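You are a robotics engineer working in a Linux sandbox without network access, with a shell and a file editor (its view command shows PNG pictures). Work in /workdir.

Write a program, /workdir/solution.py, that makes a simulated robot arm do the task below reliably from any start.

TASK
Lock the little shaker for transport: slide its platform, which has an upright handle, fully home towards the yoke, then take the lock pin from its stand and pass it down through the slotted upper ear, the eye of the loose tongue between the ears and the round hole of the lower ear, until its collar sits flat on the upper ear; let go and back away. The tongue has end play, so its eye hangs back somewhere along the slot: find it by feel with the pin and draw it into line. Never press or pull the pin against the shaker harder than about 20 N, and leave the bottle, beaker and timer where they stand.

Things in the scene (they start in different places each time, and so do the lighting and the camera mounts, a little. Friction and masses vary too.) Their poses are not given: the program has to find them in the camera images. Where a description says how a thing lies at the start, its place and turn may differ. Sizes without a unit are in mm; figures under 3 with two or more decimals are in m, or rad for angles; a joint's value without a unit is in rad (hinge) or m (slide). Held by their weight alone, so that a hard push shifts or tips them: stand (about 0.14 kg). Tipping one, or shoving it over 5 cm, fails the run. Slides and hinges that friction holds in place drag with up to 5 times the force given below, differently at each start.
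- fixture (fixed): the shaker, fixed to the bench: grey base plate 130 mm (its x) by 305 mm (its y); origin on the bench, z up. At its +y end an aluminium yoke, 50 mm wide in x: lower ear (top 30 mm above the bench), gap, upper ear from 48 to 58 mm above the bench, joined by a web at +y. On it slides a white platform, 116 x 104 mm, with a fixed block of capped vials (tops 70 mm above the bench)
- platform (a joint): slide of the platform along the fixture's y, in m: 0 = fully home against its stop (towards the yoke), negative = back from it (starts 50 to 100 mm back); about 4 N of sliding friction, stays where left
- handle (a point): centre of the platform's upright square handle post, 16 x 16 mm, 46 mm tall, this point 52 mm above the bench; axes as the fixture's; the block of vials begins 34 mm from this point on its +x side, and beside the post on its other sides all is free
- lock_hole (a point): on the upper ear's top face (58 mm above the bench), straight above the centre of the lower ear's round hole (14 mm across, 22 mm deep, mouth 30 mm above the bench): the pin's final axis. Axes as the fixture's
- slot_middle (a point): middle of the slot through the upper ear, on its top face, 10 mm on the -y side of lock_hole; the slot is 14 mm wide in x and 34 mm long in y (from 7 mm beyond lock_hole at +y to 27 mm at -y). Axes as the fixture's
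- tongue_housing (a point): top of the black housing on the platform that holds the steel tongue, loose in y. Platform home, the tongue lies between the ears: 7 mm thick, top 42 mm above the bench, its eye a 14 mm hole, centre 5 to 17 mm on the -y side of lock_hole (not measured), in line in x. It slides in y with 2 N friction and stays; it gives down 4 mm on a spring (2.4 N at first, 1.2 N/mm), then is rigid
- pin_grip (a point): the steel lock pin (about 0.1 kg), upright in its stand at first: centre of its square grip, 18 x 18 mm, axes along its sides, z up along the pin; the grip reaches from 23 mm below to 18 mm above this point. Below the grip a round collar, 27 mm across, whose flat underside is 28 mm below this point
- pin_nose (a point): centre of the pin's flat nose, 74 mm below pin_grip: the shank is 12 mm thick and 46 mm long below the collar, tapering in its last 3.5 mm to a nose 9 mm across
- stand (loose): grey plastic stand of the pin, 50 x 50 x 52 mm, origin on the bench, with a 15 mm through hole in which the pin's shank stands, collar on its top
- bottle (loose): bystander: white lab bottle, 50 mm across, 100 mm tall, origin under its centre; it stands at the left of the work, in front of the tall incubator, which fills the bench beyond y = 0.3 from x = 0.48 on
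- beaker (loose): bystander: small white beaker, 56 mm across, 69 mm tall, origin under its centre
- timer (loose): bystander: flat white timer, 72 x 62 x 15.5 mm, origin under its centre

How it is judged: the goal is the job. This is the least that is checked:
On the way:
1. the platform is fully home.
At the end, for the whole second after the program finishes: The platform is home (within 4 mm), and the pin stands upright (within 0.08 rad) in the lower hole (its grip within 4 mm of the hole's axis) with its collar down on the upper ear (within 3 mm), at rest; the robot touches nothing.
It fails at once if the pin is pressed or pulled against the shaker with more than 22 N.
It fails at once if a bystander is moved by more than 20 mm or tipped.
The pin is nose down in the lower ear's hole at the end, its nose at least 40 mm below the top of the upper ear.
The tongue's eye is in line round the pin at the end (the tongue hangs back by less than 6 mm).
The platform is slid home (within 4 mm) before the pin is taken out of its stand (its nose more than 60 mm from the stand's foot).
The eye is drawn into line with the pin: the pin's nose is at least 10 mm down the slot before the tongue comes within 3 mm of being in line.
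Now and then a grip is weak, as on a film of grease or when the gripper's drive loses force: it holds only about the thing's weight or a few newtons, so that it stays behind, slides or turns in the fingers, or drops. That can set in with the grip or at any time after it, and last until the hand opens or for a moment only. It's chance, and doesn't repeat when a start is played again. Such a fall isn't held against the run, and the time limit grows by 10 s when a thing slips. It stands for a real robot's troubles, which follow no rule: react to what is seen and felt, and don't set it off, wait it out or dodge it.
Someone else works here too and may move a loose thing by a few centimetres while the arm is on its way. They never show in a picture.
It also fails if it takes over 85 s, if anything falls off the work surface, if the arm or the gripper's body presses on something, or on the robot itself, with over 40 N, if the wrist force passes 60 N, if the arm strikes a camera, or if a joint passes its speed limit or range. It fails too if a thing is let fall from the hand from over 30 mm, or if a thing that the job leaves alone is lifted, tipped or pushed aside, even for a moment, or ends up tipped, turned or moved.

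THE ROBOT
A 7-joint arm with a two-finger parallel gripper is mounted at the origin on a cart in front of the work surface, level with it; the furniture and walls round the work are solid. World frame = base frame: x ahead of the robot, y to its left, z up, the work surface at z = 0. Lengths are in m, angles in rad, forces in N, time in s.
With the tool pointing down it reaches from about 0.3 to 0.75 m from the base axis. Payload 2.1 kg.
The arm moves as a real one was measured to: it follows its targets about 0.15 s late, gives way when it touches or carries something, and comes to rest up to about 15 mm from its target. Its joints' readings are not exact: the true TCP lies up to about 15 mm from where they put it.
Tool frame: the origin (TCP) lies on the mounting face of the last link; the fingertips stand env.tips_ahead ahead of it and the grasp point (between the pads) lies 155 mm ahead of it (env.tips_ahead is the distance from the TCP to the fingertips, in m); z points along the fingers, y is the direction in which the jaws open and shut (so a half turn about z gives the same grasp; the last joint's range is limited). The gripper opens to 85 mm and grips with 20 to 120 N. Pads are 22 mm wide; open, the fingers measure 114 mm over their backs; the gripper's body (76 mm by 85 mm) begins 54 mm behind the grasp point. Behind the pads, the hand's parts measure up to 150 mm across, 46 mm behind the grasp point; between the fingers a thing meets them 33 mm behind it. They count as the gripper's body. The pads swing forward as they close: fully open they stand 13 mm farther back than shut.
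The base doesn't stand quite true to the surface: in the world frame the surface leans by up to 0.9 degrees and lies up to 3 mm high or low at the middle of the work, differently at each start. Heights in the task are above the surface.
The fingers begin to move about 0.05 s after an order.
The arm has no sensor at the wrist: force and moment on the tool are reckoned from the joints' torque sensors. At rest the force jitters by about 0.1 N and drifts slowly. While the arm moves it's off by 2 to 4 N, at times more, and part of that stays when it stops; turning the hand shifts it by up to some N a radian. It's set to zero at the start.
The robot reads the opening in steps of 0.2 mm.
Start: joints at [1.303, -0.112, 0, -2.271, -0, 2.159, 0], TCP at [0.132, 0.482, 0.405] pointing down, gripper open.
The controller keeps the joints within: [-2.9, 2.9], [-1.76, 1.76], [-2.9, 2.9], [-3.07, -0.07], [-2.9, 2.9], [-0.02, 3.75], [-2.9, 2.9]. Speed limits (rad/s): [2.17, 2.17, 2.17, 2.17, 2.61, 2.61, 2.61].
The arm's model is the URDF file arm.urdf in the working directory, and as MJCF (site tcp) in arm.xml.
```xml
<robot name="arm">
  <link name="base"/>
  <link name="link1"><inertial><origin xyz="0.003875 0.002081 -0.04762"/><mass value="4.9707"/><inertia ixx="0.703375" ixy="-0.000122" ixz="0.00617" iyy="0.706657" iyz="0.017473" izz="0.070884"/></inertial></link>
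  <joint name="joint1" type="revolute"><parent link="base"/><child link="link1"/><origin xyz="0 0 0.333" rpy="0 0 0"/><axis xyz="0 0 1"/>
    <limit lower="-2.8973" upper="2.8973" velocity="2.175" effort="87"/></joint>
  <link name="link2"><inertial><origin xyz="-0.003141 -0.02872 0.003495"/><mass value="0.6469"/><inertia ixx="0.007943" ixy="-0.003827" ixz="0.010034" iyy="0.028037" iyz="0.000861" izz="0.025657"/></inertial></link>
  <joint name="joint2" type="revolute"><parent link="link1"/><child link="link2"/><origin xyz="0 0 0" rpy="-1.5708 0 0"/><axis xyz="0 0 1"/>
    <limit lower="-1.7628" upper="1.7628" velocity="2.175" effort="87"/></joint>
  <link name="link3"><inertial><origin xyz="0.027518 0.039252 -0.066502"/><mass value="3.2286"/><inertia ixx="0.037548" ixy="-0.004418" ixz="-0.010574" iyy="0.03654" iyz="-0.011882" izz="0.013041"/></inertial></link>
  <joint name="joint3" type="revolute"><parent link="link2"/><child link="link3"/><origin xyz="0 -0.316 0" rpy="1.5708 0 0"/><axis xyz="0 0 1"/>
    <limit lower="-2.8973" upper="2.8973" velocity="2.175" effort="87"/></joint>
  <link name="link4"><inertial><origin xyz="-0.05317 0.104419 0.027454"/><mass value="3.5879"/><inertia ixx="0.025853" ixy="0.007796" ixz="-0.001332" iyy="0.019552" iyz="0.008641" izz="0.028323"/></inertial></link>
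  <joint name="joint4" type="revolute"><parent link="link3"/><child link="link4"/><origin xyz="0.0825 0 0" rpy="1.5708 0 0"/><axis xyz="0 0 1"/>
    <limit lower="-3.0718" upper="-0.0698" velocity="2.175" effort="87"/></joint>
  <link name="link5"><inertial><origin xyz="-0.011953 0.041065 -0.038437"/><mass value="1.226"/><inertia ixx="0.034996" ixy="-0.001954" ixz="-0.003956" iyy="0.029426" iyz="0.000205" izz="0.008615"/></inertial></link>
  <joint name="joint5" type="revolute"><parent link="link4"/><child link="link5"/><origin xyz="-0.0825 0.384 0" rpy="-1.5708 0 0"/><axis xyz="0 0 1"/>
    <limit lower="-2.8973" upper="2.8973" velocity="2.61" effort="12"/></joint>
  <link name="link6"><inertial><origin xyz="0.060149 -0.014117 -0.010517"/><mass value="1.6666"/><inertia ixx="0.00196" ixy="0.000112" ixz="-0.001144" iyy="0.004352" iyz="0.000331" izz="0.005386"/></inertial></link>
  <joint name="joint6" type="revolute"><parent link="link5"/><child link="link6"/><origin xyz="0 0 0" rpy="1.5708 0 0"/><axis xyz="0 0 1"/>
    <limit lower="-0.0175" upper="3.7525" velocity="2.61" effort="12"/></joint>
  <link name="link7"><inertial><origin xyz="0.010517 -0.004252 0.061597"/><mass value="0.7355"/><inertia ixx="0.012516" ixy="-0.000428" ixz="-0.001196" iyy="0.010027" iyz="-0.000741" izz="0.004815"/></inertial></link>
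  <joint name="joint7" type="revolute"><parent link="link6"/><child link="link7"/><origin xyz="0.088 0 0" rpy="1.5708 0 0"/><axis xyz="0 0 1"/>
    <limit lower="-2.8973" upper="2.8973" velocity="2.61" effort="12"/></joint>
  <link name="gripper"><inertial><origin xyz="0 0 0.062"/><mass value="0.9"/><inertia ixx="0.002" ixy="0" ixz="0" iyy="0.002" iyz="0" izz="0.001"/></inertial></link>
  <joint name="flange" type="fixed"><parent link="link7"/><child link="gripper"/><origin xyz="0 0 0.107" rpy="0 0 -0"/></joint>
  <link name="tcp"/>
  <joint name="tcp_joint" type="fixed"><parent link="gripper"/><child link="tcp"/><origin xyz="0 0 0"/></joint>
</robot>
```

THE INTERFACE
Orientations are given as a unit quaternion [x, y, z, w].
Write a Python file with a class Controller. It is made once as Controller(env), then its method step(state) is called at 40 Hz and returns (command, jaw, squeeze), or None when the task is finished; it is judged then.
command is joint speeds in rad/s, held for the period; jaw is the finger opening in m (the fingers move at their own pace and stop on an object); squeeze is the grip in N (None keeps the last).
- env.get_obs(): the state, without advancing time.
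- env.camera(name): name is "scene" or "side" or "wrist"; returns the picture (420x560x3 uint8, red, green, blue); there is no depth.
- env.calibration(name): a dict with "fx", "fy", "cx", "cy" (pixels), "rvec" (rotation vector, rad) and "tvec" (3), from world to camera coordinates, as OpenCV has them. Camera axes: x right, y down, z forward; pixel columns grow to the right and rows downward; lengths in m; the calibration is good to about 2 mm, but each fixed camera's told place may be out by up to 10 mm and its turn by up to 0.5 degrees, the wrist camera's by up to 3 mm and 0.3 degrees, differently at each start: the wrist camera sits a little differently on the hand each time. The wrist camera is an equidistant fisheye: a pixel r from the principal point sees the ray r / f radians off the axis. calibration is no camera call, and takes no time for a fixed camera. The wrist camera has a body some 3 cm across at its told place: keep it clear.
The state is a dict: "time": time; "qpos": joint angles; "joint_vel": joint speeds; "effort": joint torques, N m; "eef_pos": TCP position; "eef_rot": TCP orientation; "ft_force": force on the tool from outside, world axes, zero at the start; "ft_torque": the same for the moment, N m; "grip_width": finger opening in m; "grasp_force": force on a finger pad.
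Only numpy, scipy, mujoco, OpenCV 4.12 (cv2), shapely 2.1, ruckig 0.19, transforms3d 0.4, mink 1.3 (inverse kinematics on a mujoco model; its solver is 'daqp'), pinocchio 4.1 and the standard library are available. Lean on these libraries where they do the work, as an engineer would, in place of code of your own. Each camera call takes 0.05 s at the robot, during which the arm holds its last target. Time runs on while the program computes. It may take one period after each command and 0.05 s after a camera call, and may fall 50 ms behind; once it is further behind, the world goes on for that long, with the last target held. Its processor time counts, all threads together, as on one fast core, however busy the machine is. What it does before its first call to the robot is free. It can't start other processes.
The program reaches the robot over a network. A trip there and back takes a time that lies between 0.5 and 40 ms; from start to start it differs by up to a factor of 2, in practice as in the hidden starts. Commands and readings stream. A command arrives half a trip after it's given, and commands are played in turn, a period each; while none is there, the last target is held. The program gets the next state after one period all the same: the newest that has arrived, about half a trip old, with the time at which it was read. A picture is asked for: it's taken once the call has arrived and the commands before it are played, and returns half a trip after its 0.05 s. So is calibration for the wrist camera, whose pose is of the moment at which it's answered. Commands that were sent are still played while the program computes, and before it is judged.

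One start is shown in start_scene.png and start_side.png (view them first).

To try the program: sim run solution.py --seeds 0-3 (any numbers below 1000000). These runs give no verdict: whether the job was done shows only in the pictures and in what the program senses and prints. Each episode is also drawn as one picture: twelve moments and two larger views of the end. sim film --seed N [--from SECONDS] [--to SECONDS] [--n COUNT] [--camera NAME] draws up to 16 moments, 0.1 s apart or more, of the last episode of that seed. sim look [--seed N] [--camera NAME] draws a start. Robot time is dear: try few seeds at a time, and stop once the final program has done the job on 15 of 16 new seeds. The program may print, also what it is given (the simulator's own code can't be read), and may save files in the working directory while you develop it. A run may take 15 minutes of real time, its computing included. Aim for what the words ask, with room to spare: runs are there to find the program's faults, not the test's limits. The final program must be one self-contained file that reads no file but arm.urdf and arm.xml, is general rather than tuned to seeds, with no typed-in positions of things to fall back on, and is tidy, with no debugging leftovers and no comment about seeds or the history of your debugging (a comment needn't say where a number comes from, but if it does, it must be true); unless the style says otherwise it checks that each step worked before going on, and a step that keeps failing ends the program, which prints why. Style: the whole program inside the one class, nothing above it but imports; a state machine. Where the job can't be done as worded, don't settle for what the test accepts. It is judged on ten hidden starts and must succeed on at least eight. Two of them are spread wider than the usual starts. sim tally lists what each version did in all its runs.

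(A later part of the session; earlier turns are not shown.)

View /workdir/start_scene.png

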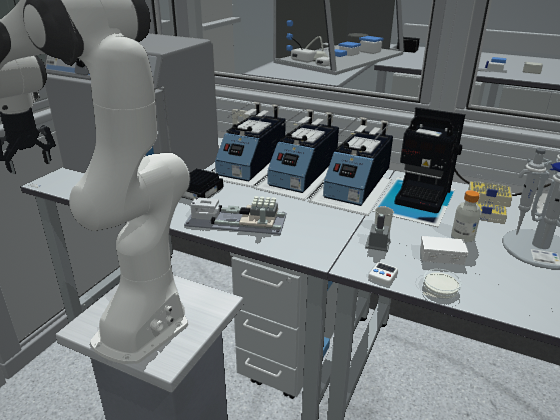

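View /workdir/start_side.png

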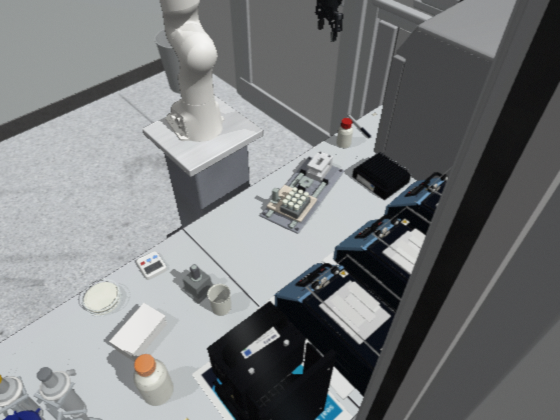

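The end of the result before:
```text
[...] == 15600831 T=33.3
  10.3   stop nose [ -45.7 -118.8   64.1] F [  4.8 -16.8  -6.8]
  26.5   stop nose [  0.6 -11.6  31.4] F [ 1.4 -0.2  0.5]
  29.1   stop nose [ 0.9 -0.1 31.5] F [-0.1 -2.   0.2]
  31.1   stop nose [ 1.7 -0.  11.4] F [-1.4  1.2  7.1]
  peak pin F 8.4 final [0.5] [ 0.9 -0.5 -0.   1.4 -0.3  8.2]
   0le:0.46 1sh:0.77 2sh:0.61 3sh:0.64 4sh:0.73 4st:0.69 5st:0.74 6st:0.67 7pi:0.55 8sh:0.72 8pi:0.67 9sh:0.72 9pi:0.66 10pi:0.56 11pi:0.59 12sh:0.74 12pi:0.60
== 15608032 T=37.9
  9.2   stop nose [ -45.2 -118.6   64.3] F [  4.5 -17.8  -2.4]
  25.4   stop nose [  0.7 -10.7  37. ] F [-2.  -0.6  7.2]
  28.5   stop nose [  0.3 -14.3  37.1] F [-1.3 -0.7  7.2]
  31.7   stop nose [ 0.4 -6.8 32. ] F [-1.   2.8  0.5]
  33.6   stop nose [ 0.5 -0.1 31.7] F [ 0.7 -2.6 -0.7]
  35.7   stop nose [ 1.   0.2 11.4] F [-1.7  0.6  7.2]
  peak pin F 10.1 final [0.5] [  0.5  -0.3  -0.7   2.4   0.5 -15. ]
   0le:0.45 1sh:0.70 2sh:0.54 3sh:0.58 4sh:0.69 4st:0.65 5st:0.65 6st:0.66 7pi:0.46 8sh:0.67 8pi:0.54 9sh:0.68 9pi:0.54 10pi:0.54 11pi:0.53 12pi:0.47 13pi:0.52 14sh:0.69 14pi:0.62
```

```bash
cd /workdir; cat > dev/drop.txt <<'E'

_Dev=Controller
class Controller(_Dev):
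    def step(s,st):
        r=super().step(st)
        if not hasattr(s,'_at'): s._at=np.random.default_rng().uniform(.9,2.1); s._t=None
        if s.state=='carry_pin' and s._t is None: s._t=st['time']+s._at; print('drop after',s._at)
        if r and s._t and 0<st['time']-s._t<.3: r=(r[0],.024,r[2])
        return r
    def enter(s,*a):
        if len(a)>1 and 'dropped' in a[1]: print('dropped; hand at',s.nose())
        if hasattr(s,'_stop'): return False
        if os.path.exists('dev/stop_after') and a[0]=='find_stand' and len(a)>1: s._stop=1
        return super().enter(*a)
E
cat > dev/rund.sh <<'E'
cd /workdir; cat solution.py dev/wrap.txt dev/drop.txt > dev/d.py; sim run dev/d.py --seeds $1 | tee /tmp/out.txt
E
touch dev/stop_after; ls pics | grep film; bash dev/rund.sh 10-13
```

```text
film_15_4.png
film_15_5.png
film_15_6.png
film_15_7.png
film_15_8.png
film_15_9.png
film_4_0.png
film_4_1.png
film_5_1.png
film_6_1.png
film_9_0.png
film_9_2.png
film_9_3.png
seed 10: ran (24.82 s, 2.35 s of it while the program computed)
  peaks (forces smoothed over 0.04 s; joint_speed as a share of its limit): {'wrist_N': 19.53, 'joint_speed': 0.56}
  printed:
    data/r_15689377.pkl
    drop after 1.8011712808156237
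    dropped; hand at [-0.  -0.   0.1]
    21.3 s, carry_pin: the pin has dropped
seed 11: ran (26.51 s, 2.88 s of it while the program computed)
  peaks (forces smoothed over 0.04 s; joint_speed as a share of its limit): {'wrist_N': 19.05, 'joint_speed': 0.56}
  printed:
    2.5 s, find_shaker: the shaker is not to be seen
    data/r_15691370.pkl
    drop after 1.5084408070211457
    dropped; hand at [-0.  -0.   0.1]
    23.0 s, carry_pin: the pin has dropped
seed 12: ran (25.77 s, 2.25 s of it while the program computed)
  peaks (forces smoothed over 0.04 s; joint_speed as a share of its limit): {'wrist_N': 19.15, 'joint_speed': 0.56}
  printed:
    data/r_15688063.pkl
    drop after 1.8808838658347564
    dropped; hand at [ 0.  -0.   0.1]
    22.2 s, carry_pin: the pin has dropped
seed 13: ran (23.59 s, 2.38 s of it while the program computed)
  peaks (forces smoothed over 0.04 s; joint_speed as a share of its limit): {'wrist_N': 19.53, 'joint_speed': 0.56}
  printed:
    data/r_15690836.pkl
    drop after 1.3628416076747643
    dropped; hand at [ 0.  -0.   0.1]
    20.1 s, carry_pin: the pin has dropped
seed 10 drawn, picture: /workdir/pics/film_19_10.png
seed 11 drawn, picture: /workdir/pics/film_19_11.png
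seed 12 drawn, picture: /workdir/pics/film_19_12.png
seed 13 drawn, picture: /workdir/pics/film_19_13.png
4 run
```

```bash
cd /workdir; python - <<'E'
import cv2,numpy as np
f=lambda n:cv2.imread(f'pics/film_{n}.png')[675:]
cv2.imwrite('pics/b.png',np.vstack([np.hstack([f(a),f(b)]) for a,b in [('19_10','19_11'),('19_12','19_13'),('15_4','15_7')]]))
E
python dev/show.py 1370 -f 0 1 2 3 2>/dev/null | head -24
```

View /workdir/pics/b.png

View /workdir/pics/a.png

```text
0.3   fit 0 ('left', 'right') 4 0.46 [0. 0. 0. 0. 0. 0. 0. 0. 0. 0. 0. 0. 0.]
0.3   fit 0 ('left', 'right') 4 0.47 [0. 0. 0. 0. 0. 0. 0. 0. 0. 0. 0. 0. 0.]
0.3   fit 0 ('left', 'right') 4 0.48 [0. 0. 0. 0. 0. 0. 0. 0. 0. 0. 0. 0. 0.]
0.3   fit 0 ('left', 'right') 4 0.37 [0. 0. 0. 0. 0. 0. 0. 0. 0. 0. 0. 0. 0.]
0.3   fit 0 ('left', 'right') 4 0.36 [0. 0. 0. 0. 0. 0. 0. 0. 0. 0. 0. 0. 0.]
0.3   fit 0 ('left', 'right') 4 0.34 [0. 0. 0. 0. 0. 0. 0. 0. 0. 0. 0. 0. 0.]
0.3 >> ('find_shaker',)
2.5   fit 1 ('shaker',) 6 0.34 [ 581.9   24.1 -283.3    0.     0.     0.     0.     0.     0.     0.     0.     0.     0. ]
2.5   fit 1 ('shaker',) 6 0.17 [ 592.8   17.1 -390.     0.     0.     0.     0.     0.     0.     0.     0.     0.     0. ]
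2.5   fit 1 ('shaker',) 6 0.3 [ 582.7   31.9 -296.2    0.     0.     0.     0.     0.     0.     0.     0.     0.     0. ]
2.5 >> ('find_shaker', 'the shaker is not to be seen')
4.5   fit 2 ('shaker',) 6 0.47 [ 586.2   27.1 -260.3    0.     0.     0.     0.     0.     0.     0.     0.     0.     0. ]
4.5   fit 2 ('shaker',) 6 0.21 [ 606.1   23.  -370.9    0.     0.     0.     0.     0.     0.     0.     0.     0.     0. ]
4.5   fit 2 ('shaker',) 6 0.3 [ 583.7   19.6 -314.5    0.     0.     0.     0.     0.     0.     0.     0.     0.     0. ]
4.5   fit 2 ('shaker', 'platform') 2 0.64 [ 586.    27.5 -259.9  -80.9    0.     0.     0.     0.     0.     0.     0.     0.     0. ]
4.5   fit 2 ('shaker', 'platform') 6 0.64 [ 586.1   27.5 -259.9  -80.9    0.     0.     0.     0.     0.     0.     0.     0.     0. ]
4.5 >> ('grip_handle',)
7.0   fit 3 ('shaker', 'platform') 2 0.19 [ 579.5   33.8 -239.2  -81.     0.     0.     0.     0.     0.     0.     0.     0.     0. ]
7.0   fit 3 ('shaker', 'platform') 6 0.52 [ 577.2   30.5 -279.9  -81.3    0.     0.     0.     0.     0.     0.     0.     0.     0. ]
9.4 >> ('slide_home',)
12.0   stop nose [ -45.  -118.8   63.8] F [ -1.5 -18.4  -0.8]
13.9   fit 4 ('shaker', 'platform') 2 0.6 [ 577.9   31.3 -279.5    0.8    0.     0.     0.     0.     0.     0.     0.     0.     0. ]
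13.9   fit 4 ('shaker', 'platform') 6 0.6 [ 577.9   31.3 -279.5    0.8    0.     0.     0.     0.     0.     0.     0.     0.     0. ]
13.9 >> ('find_stand',)
```

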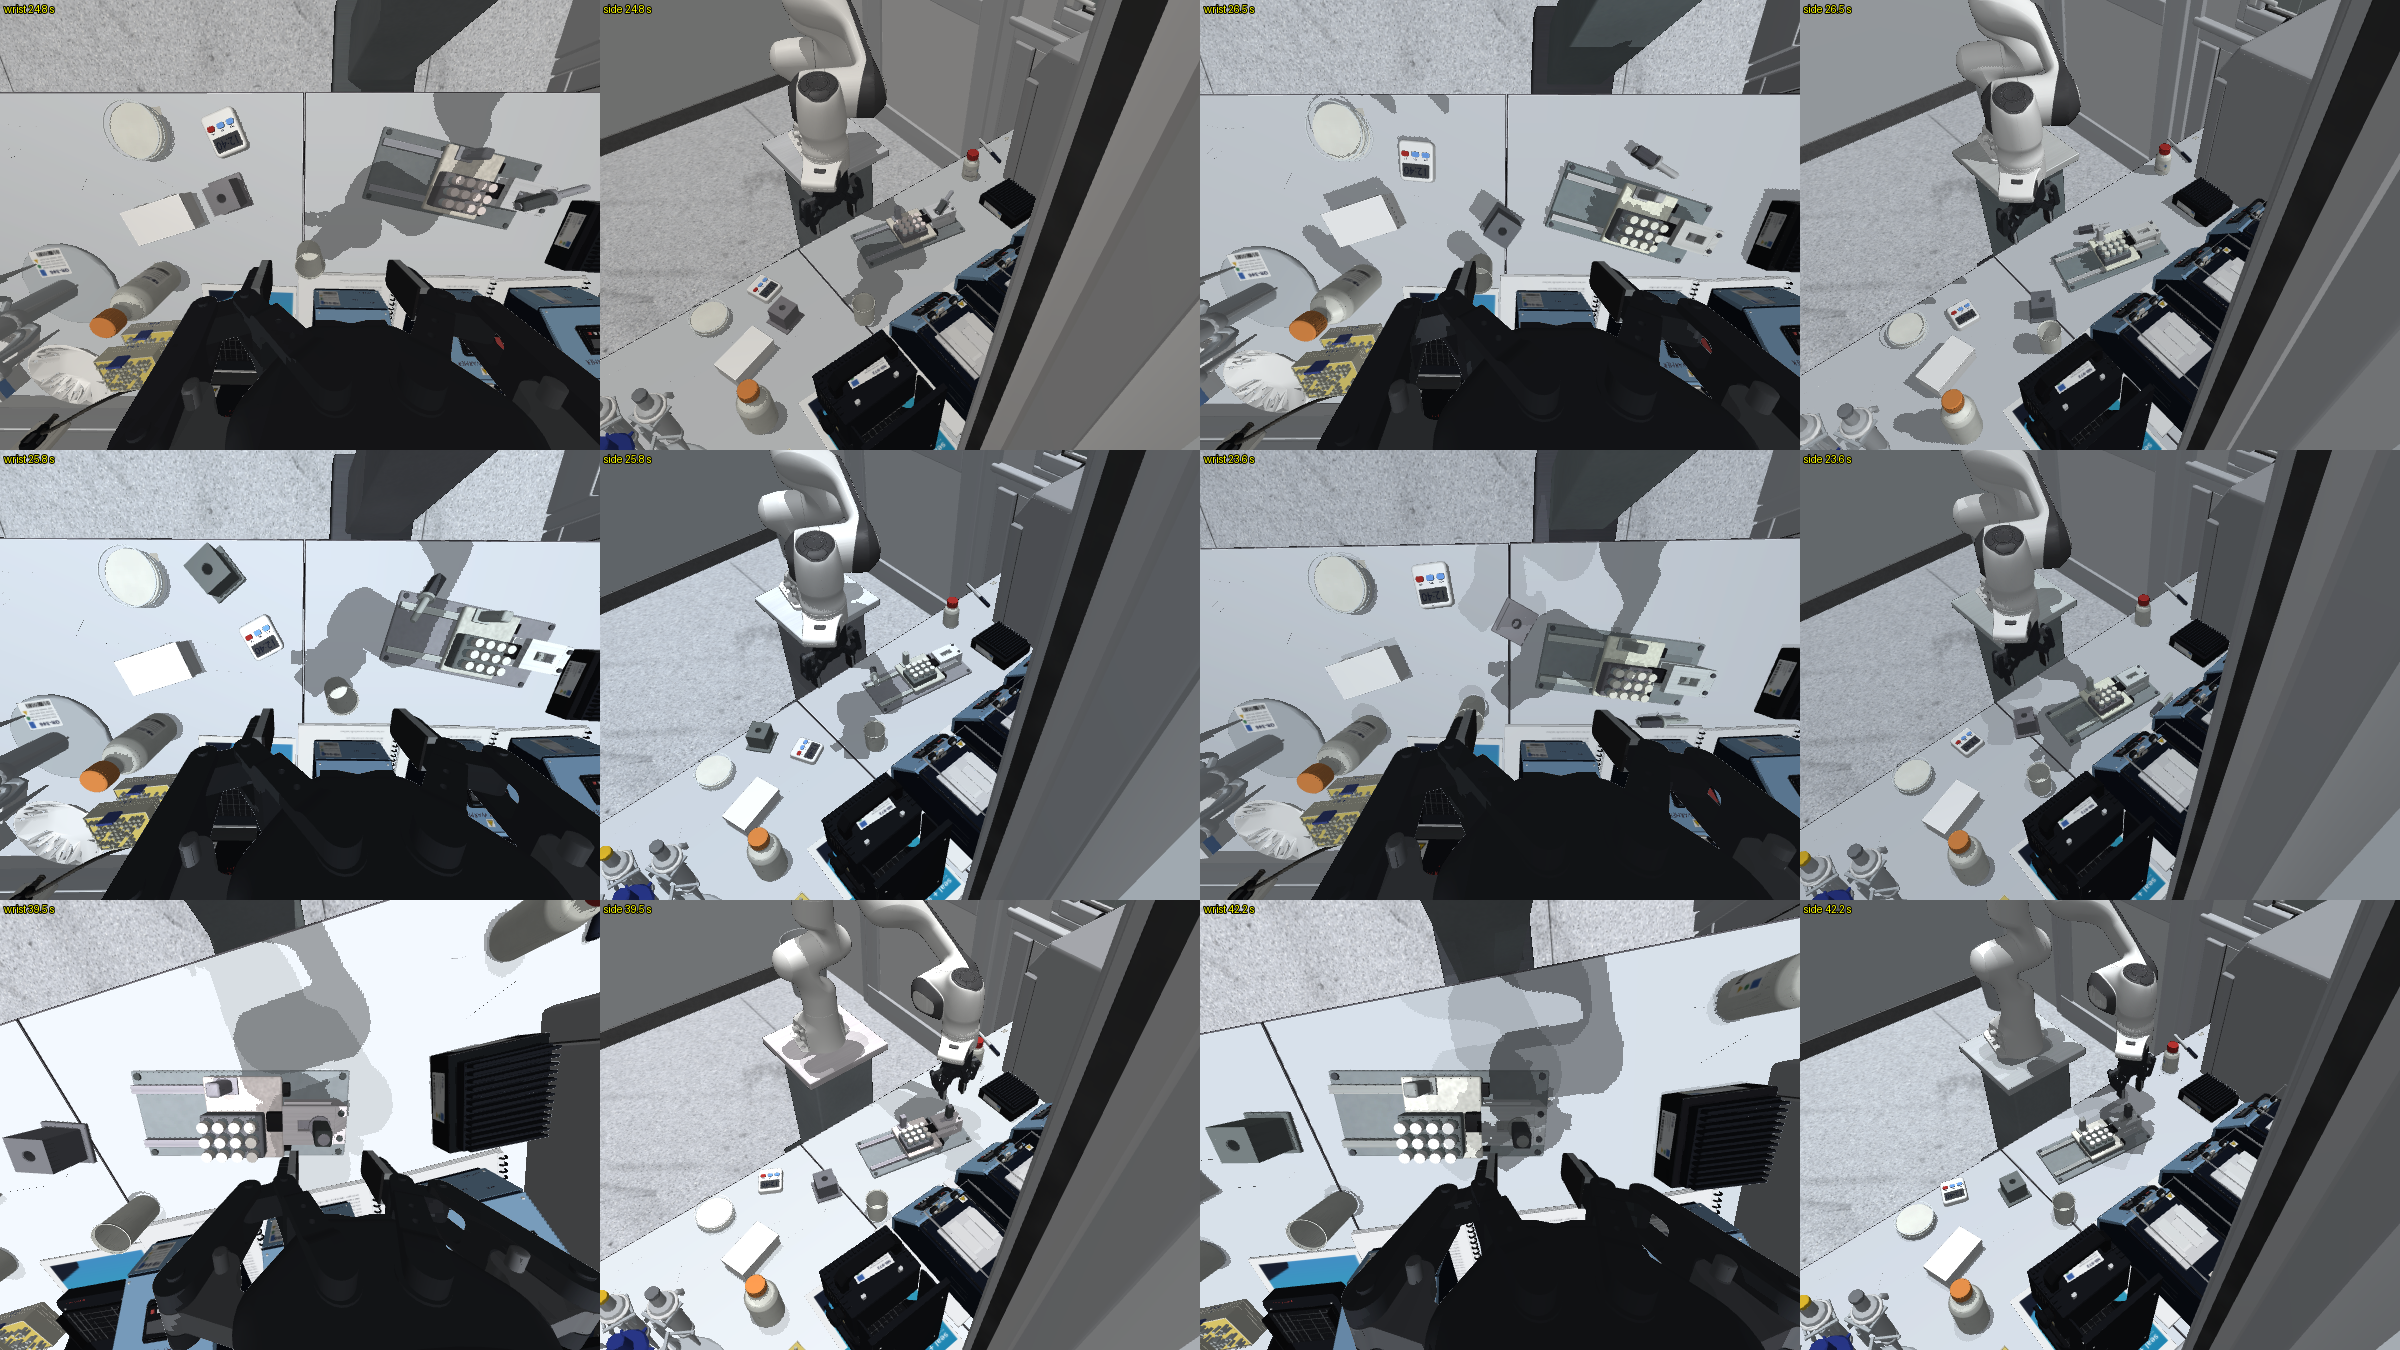

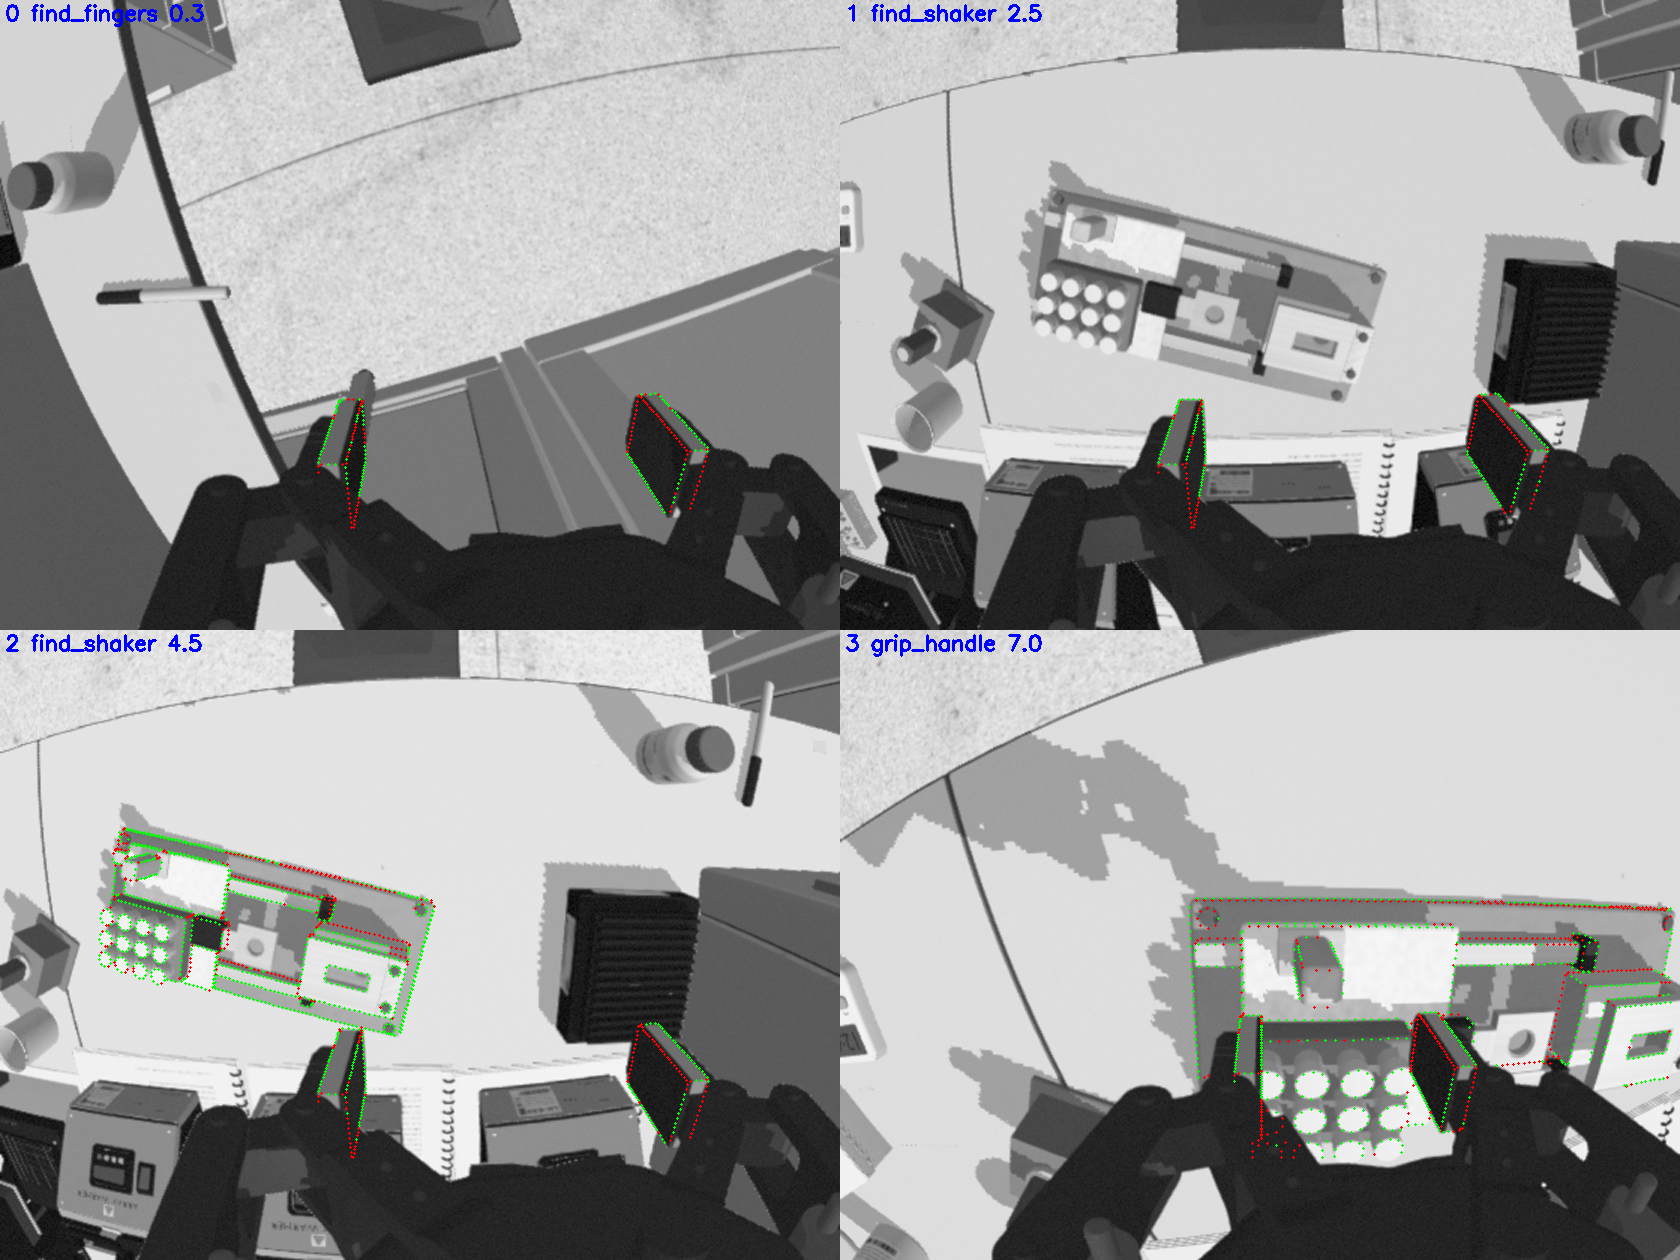

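```bash
cd /workdir; cp solution.py dev/v1.py; cat > dev/p2.py <<'E'
from ed import *
rep('''return "find_stand", "the pin has dropped"''','''return "find_loose_pin", "the pin has dropped"''')
between("    def check_lock","    # ------------------------------------------------------------------ goals",'''    def check_lock(self):
        yield from self.let_go(0.08)
        shot = yield from self.snap()
        self.holder = "bench"
        self.update(shot, ("shaker", "platform"))
        if not (self.best_of(shot, ("pin",), [self.guess_in_slot(0, self.SEAT, 0)], (2, 4)) and self.pin_is_seated()):
            return "find_loose_pin", "the pin is not seen seated"
        if self.x[self.SLIDE][0] < -0.003:
            return "stop", "the platform has come away from its stop"
        return "done"

    # ------------------------------------------------------------------ states for a pin that has fallen

    def find_loose_pin(self):
        fell_at = self.actual()[:3, 3]
        yield from self.let_go(0.05)
        self.jaw, self.holder = self.OPEN, "stand"
        places = self.places()
        share = (0.3, 0.7, 1.0, 0.0)[self.setbacks["find_loose_pin"] % 4]
        x, y, _ = share * places["stand"][:3, 3] + (1 - share) * places["shaker"][:3, 3]
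        yield from self.swing([self.pose((min(x + 0.05, 0.56), y, 0.23))])
        shot = yield from self.snap()
        self.update(shot, ("shaker", "platform"))
        if self.track_stand(shot):
            return "reach_pin"
        self.holder = "bench"
        if not self.search_loose_pin(shot):
            return "find_loose_pin", "the pin is not to be seen"
        return "done" if self.pin_is_seated() else "reach_loose_pin"

    def reach_loose_pin(self):
        above = self.places()["pin"][:3, 3] + (0.03, 0, 0.07)
        yield from self.move(self.pose((*above[:2], max(above[2], 0.115))), 0.3)
        shot = yield from self.snap()
        if not self.track_loose_pin(shot):
            return "find_loose_pin", "the pin is not where it was seen"
        self.jaw = 0.036
        yield from self.rise(0.04)
        flip = yield from self.swing([self.pose((0, 0, 0.09)) @ self.at_loose_pin(flip, 0.04) for flip in (0, 1)])
        if flip is None:
            return "stop", "the fallen pin lies out of the hand's reach"
        yield from self.move(self.at_loose_pin(flip, 0.04), 0.15, guard=8)
        shot = yield from self.snap()
        self.best_of(shot, ("pin",), [[]], (2, 4, 7))
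        yield from self.move(self.at_loose_pin(flip, 0.03), 0.08, guard=8)
        if (yield from self.move(self.at_loose_pin(flip, 0), 0.04, guard=7)):
            yield from self.settle(0.001)
        yield from self.close()
        if not self.grip_is_firm(0.018):
            yield from self.set_jaw(0.036)
            yield from self.rise(0.08)
            return "find_loose_pin", "the fallen pin is not firmly gripped"
        return "lift_loose_pin"

    def lift_loose_pin(self):
        axis = self.places()["pin"][:3, 2]
        self.take_pin()
        yield from self.move(self.shifted(0.04 * (axis if axis[2] > 0.6 else np.array([0, 0, 1]))), 0.06)
        if (yield from self.check_pin()) == "lost":
            return "find_loose_pin", "the pin has dropped"
        yield from self.rise(0.17 - self.nose()[2], 0.2)
        stand = self.places()["stand"][:3, 3] + (0, 0, 0.15)
        lean = self.x[self.PIN][4]
        yaws = np.pi / 2 * np.sign(-lean) + np.array([0, 0.4, -0.4]) if abs(lean) > 0.3 else [0]
        if (yield from self.swing([self.pose(stand, (0, 0, yaw)) for yaw in yaws])) is None:
            return "stop", "the stand is out of reach with the pin held this way"
        return "stow_pin"

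    def stow_pin(self):
        heading = self.reference()[:3, 0]
        yaw = np.arctan2(heading[1], heading[0]) - self.x[self.STAND][2]
        for height in (0.025, 0.006, 0.004):
            goal = self.places()["stand"] @ self.pose((0, 0, self.STAND_TOP + height), (0, 0, yaw))
            yield from self.move(goal, 0.12, guard=6)
            yield from self.settle(0.001)
            if height > 0.005 and (yield from self.check_pin(("stand",))) == "lost":
                return "find_loose_pin", "the pin has dropped"
        yield from self.press(self.STAND_TOP - self.SHANK, 4, guided=True)
        yield from self.relax()
        if self.nose()[2] > self.STAND_TOP - self.SHANK + 0.02:
            return "stow_pin", "the pin does not go into its stand"
        yield from self.let_go(0.09)
        self.holder = "stand"
        self.forget(self.PIN, 0, self.STANDING_DOUBT)
        yield from self.swing([self.over_pin(0.09)])
        return "reach_pin"

''')
rep("        fell_at = self.actual()[:3, 3]\n","")
rep('''    def over_slot(self''','''    def at_loose_pin(self, flip, gap):
        """The hand's pose for a fallen pin, `gap` short of it: across the grip, leaning towards its top end."""
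        x, y, z, heading, tilt, roll = self.x[self.PIN]
        if tilt < 0:
            heading, tilt = heading + np.pi, -tilt
        roll = (roll + np.pi / 4) % (np.pi / 2) - np.pi / 4
        slant = np.clip(tilt - self.PICK_LEAN, 0, 1.0)
        corner = 0.0184 * np.sin(slant) + 0.011 * np.cos(slant)
        pin = self.places()["bench"] @ self.turned((x, y, z), "ZYZ", (heading, tilt, roll))
        offset = (0.006 - corner, 0, 0.001) if slant else (0, 0, 0)
        return pin @ self.turned(offset, "YZX", (-slant, flip * np.pi, 0)) @ self.pose((0, 0, gap))

    def over_slot(self''')
rep("    GRIP_HEIGHT,","    STAND_TOP, PICK_LEAN = 0.052, 0.72\n    GRIP_HEIGHT,")
rep("    HELD_DOUBT","    STANDING_DOUBT = (0.0008, 0.0008, 0.0002, 0.002, 0.002, 0.15)\n    HELD_DOUBT")
rep("(self.PIN, 0, (0.0008, 0.0008, 0.0002, 0.002, 0.002, 0.15))","(self.PIN, 0, self.STANDING_DOUBT)")
rep('''    def flange(self''','''    @staticmethod
    def turned(point, axes, angles):
        T = np.eye(4)
        T[:3, :3], T[:3, 3] = Rotation.from_euler(axes, angles).as_matrix(), point
        return T

    def flange(self''')
between("    def aim(self","    def servo",'''    def solve(self, T, q, rounds):
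        self.ik.update(q + self.x[self.OFFSETS])
        self.tool_task.set_target(mink.SE3.from_matrix(T @ np.linalg.inv(self.tool)))
        for _ in range(rounds):
            step = mink.solve_ik(self.ik, [self.tool_task, self.posture_task], 1.0, "daqp",
                                 damping=1e-6, limits=self.ik_limits)
            self.ik.integrate_inplace(step / max(1, np.abs(step).max() / 0.2), 1.0)
        return self.ik.q - self.x[self.OFFSETS]

    def aim(self, T):
        self.q_ref = self.solve(T, self.q_ref, 2)

''')
rep('''    def rise(self''','''    def swing(self, goals):
        """Moves in joint space to the first of the goals that the arm can reach; returns its index, or None."""
        for index, goal in enumerate(goals):
            bearing = np.arctan2(goal[1, 3], goal[0, 3])
            found = [self.solve(goal, np.array([bearing, 0.2, 0, -2.2, 0, 2.4, wrist]), 50) for wrist in (0, -2, 2)]
            found = [q for q in found if np.abs(self.work_pose(q) - goal).max() < 0.003 and abs(q[2]) < 0.8]
            if found:
                break
        else:
            return None
        self.soft = np.zeros((3, 3))
        request, profile = ruckig.InputParameter(7), ruckig.Trajectory(7)
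        request.current_position = self.q_ref
        request.target_position = min(found, key=lambda q: np.abs(q - self.q_ref).sum())
        request.max_velocity = [0.7] * 4 + [1.2, 1.2, 1.6]
        request.max_acceleration, request.max_jerk = [2.0] * 4 + [4.0] * 3, [15.0] * 7
        request.synchronization = ruckig.Synchronization.Phase
        ruckig.Ruckig(7).calculate(request, profile)
        for i in range(int(profile.duration / self.DT) + 1):
            self.q_ref = np.array(profile.at_time(min((i + 1) * self.DT, profile.duration))[0])
            yield
        return index

    def rise(self''')
between('''        seat = {"stand"''','''        return at''','''        seat = {"stand": self.pose((0, 0, self.GRIP_HEIGHT)), "hand": self.grasp, "bench": np.eye(4)}[self.holder]
        axes = "ZYZ" if self.holder == "bench" else "XYZ"
        at["pin"] = at[self.holder] @ seat @ self.turned(x[self.PIN][:3], axes, x[self.PIN][3:])
''')
between("    def search_shaker","    def search_stand",'''    def search_shaker(self, shot):
        spots = self.scan(shot, self.PARTS["shaker"], (0.3, 0.72, -0.25, 0.4), np.arange(-0.9, 0.9, 0.03), 0.003, 3)
        guesses = []
        for spot in spots:
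            x = self.x.copy()
            x[self.SHAKER] = spot
            guesses.append([(self.SHAKER, spot, (0.02, 0.02, 0.05)), (self.SLIDE, self.scan_slide(shot, x), 0.005)])
        return self.best_of(shot, ("shaker", "platform"), guesses, (3, 6)) and self.search_slide(shot)

    def search_slide(self, shot):
        self.forget(self.SLIDE, self.scan_slide(shot, self.x), 0.005)
        return self.update(shot, ("shaker", "platform"))

    def scan_slide(self, shot, x):
        view = self.view(shot, x)["shaker"]
        points, tangents = self.outline(self.PARTS["platform"], np.array([0, 0, 10.0]), 0.006)

        def score(slide):
            pixels, normals = self.to_image(view @ self.pose((0, slide, 0)), points, tangents)
            return self.match(shot, pixels, normals, 2)[2].mean()

        return max(np.arange(-0.13, 0.004, 0.0025), key=score)

''')
rep('''        spots = self.scan(shot, "stand", region,''','''        lift = 1000 * self.GRIP_HEIGHT
        parts = self.PARTS["stand"] + [(*part[:6], part[6] + lift, part[7] + lift) for part in self.PARTS["pin"][:3]]
        spots = self.scan(shot, parts, region,''')
between("    def scan(self","        points, tangents = self.outline([(kind","    def scan(self, shot, parts, region, yaws, cell, count):\n")
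rep('''    # ------------------------------------------------------------------ edge matching''','''    def guess_in_slot(self, y, depth, tilt):
        grip = (0, y + self.PIN_LENGTH * np.sin(tilt), depth + self.PIN_LENGTH * np.cos(tilt))
        x, y, yaw = self.x[self.SHAKER]
        grip = self.apply(self.pose((x, y, 0), (0, 0, yaw)), np.array(grip))
        return [(self.PIN, (*grip, yaw + np.pi / 2, tilt, 0), (0.002, 0.002, 0.003, 0.02, 0.03, 0.1))]

    def search_loose_pin(self, shot):
        guesses = [self.guess_in_slot(0, self.SEAT, 0)]
        guesses += [self.guess_in_slot(y, self.LOWER_EAR_TOP, tilt)
                    for y in (-0.004, -0.011, -0.017) for tilt in (-0.25, 0, 0.25)]
        for height in (10, 25, 45, 70):
            parts = [("box", 0, -23, 18, -9, 9, height - 9, height + 2), ("box", 0, -28, -23, -13.4, 13.4, 0, height + 2),
                     ("box", 0, -74, -28, -6, 6, height - 6, height + 6)]
            for x, y, heading in self.scan(shot, parts, self.WORK_AREA, np.arange(-np.pi, np.pi, 0.1), 0.002, 4):
                guesses.append([(self.PIN, (x, y, height / 1000, heading, np.pi / 2 + 0.1, 0), self.LYING_DOUBT)])
        return self.best_of(shot, ("pin",), guesses, (3,))

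    def track_loose_pin(self, shot):
        self.update(shot, ("shaker", "platform"))
        pin = self.x[self.PIN].copy()
        sight = self.places()["pin"][:3, 3] - shot.get("from", 0)
        guesses = [[]] + [[(self.PIN, pin + (0, 0, rise, 0, tilt, roll), self.LYING_DOUBT)]
                          for rise in (-0.01, 0, 0.01) for tilt in (-0.25, 0, 0.25) for roll in (-0.4, 0, 0.4)]
        return self.best_of(shot, ("pin",), guesses, (6,))

    def pin_is_seated(self):
        places = self.places()
        pin = np.linalg.inv(places["shaker"]) @ places["pin"]
        return np.hypot(*pin[:2, 3]) < 0.003 and abs(pin[2, 3] - self.SEAT - self.PIN_LENGTH) < 0.0035 and pin[2, 2] > 0.998

    # ------------------------------------------------------------------ edge matching''')
rep('''        sight = self.places()["pin"][:3, 3] - shot.get("from", 0)\n''','')
rep("region=(0.3, 0.72, -0.65, 0.35)","region=WORK_AREA")
rep("    HELD_DOUBT","    LYING_DOUBT = (0.006, 0.006, 0.012, 0.1, 0.2, 0.2)\n    WORK_AREA = (0.3, 0.72, -0.65, 0.35)\n    HELD_DOUBT")
save()
E
python dev/p2.py
cat > dev/t9.py <<'E'
from off import *
ims=[]
for n in ['9377','1370','8063','0836']:
    D=load(n); c=Controller(Env()); s=D['shots'][1]; c.x=s['x0'].copy(); c.cov=s['cov0'].copy(); t=time.time(); print(c.search_shaker(mk(c,s)),c.x[16:20]*1e3,time.time()-t)
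    s=D['shots'][-1]; c.x=s['x0'].copy(); c.cov=s['cov0'].copy(); sh=mk(c,s); c.holder='stand'; c.update(sh,('shaker','platform')); print('in stand',c.track_stand(sh)); c.holder='bench'
    f=c.fit; R=[]
    def fit(*a): r=f(*a); R.append((round(r[2],2),r[0][23:]*1e3)); return r
    c.fit=fit; t=time.time(); print(c.search_loose_pin(sh),c.x[23:]*1e3,time.time()-t)
    for r in sorted(R,key=lambda r:-r[0])[:6]: print('   ',*r)
    ims.append(draw(c,sh,('pin',)))
cv2.imwrite('pics/a.png',grid(ims,2))
E
OMP_NUM_THREADS=1 python dev/t9.py
```

View /workdir/pics/a.png

```text
True [ 511.7   59.9 -189.4  -74.2] 1.1108026504516602
in stand False
True [ 692.6  -62.9    9.4  854.5 1667.3    0.9] 1.2708275318145752
    0.87 [ 692.6  -62.9    9.4  854.5 1667.3    0.9]
    0.84 [ 682.6  -74.2   25.9  851.6 1703.8   -0.1]
    0.51 [ 437.1  -50.1    6.4 2964.5 1493.4 -566.5]
    0.45 [  520.9  -124.4    25.3 -1794.   1876.5    46.6]
    0.44 [  523.2  -117.9    15.3 -1786.5  1910.8    65.4]
    0.44 [ 438.3  -59.5   19.3 2891.7 1598.1 -526.2]
True [ 582.2   30.  -268.8  -82. ] 1.1783204078674316
in stand True
True [  435.2   -66.1    10.3 -2120.7  1698.9   -32.8] 1.4213697910308838
    0.6 [  435.2   -66.1    10.3 -2120.7  1698.9   -32.8]
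    0.6 [  435.6   -71.9    17.8 -2107.4  1660.9   -33.9]
    0.58 [  436.2   -79.7    28.  -2087.8  1612.2   -28.9]
    0.53 [  436.8   -87.6    39.2 -2073.3  1564.8   -35.5]
    0.42 [ 505.4  -81.6   10.7 2876.8 1499.  -485.3]
    0.42 [ 503.6  -91.9   22.2 2861.  1603.1 -240.2]
True [ 524.6   97.1 -172.6  -96.5] 1.2673358917236328
in stand False
True [ 690.4  -54.4    9.8  865.9 1672.2    0.8] 1.290571928024292
    0.84 [ 690.4  -54.4    9.8  865.9 1672.2    0.8]
    0.83 [ 680.9  -64.9   24.8  877.7 1678.4   -0.1]
    0.5 [ 459.3  -37.1   31.1 3018.9 1554.7 -375.8]
    0.5 [ 459.1  -44.8   39.  3003.8 1571.  -350.2]
    0.45 [  545.5   -87.7    21.8 -1771.4  1931.6    74.9]
    0.43 [  549.2   -76.7     8.1 -1775.8  1866.7    87.1]
True [ 575.3   -2.3 -119.2  -62.6] 1.213958740234375
in stand False
True [ 686.4  -58.8   23.8  868.2 1652.4    1.4] 1.3072903156280518
    0.85 [ 686.4  -58.8   23.8  868.2 1652.4    1.4]
    0.83 [ 696.2  -47.2    7.6  869.3 1625.     1.2]
    0.51 [  667.8   -20.2    18.7 -1467.9  1758.8   -17.8]
    0.5 [  674.7    -9.2     7.1 -1434.5  1811.6   -25.2]
    0.49 [  660.1   -31.9    31.3 -1513.4  1688.8   -21.5]
    0.42 [ 511.6 -115.6    6.4 2978.1 1664.  -212.8]
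```

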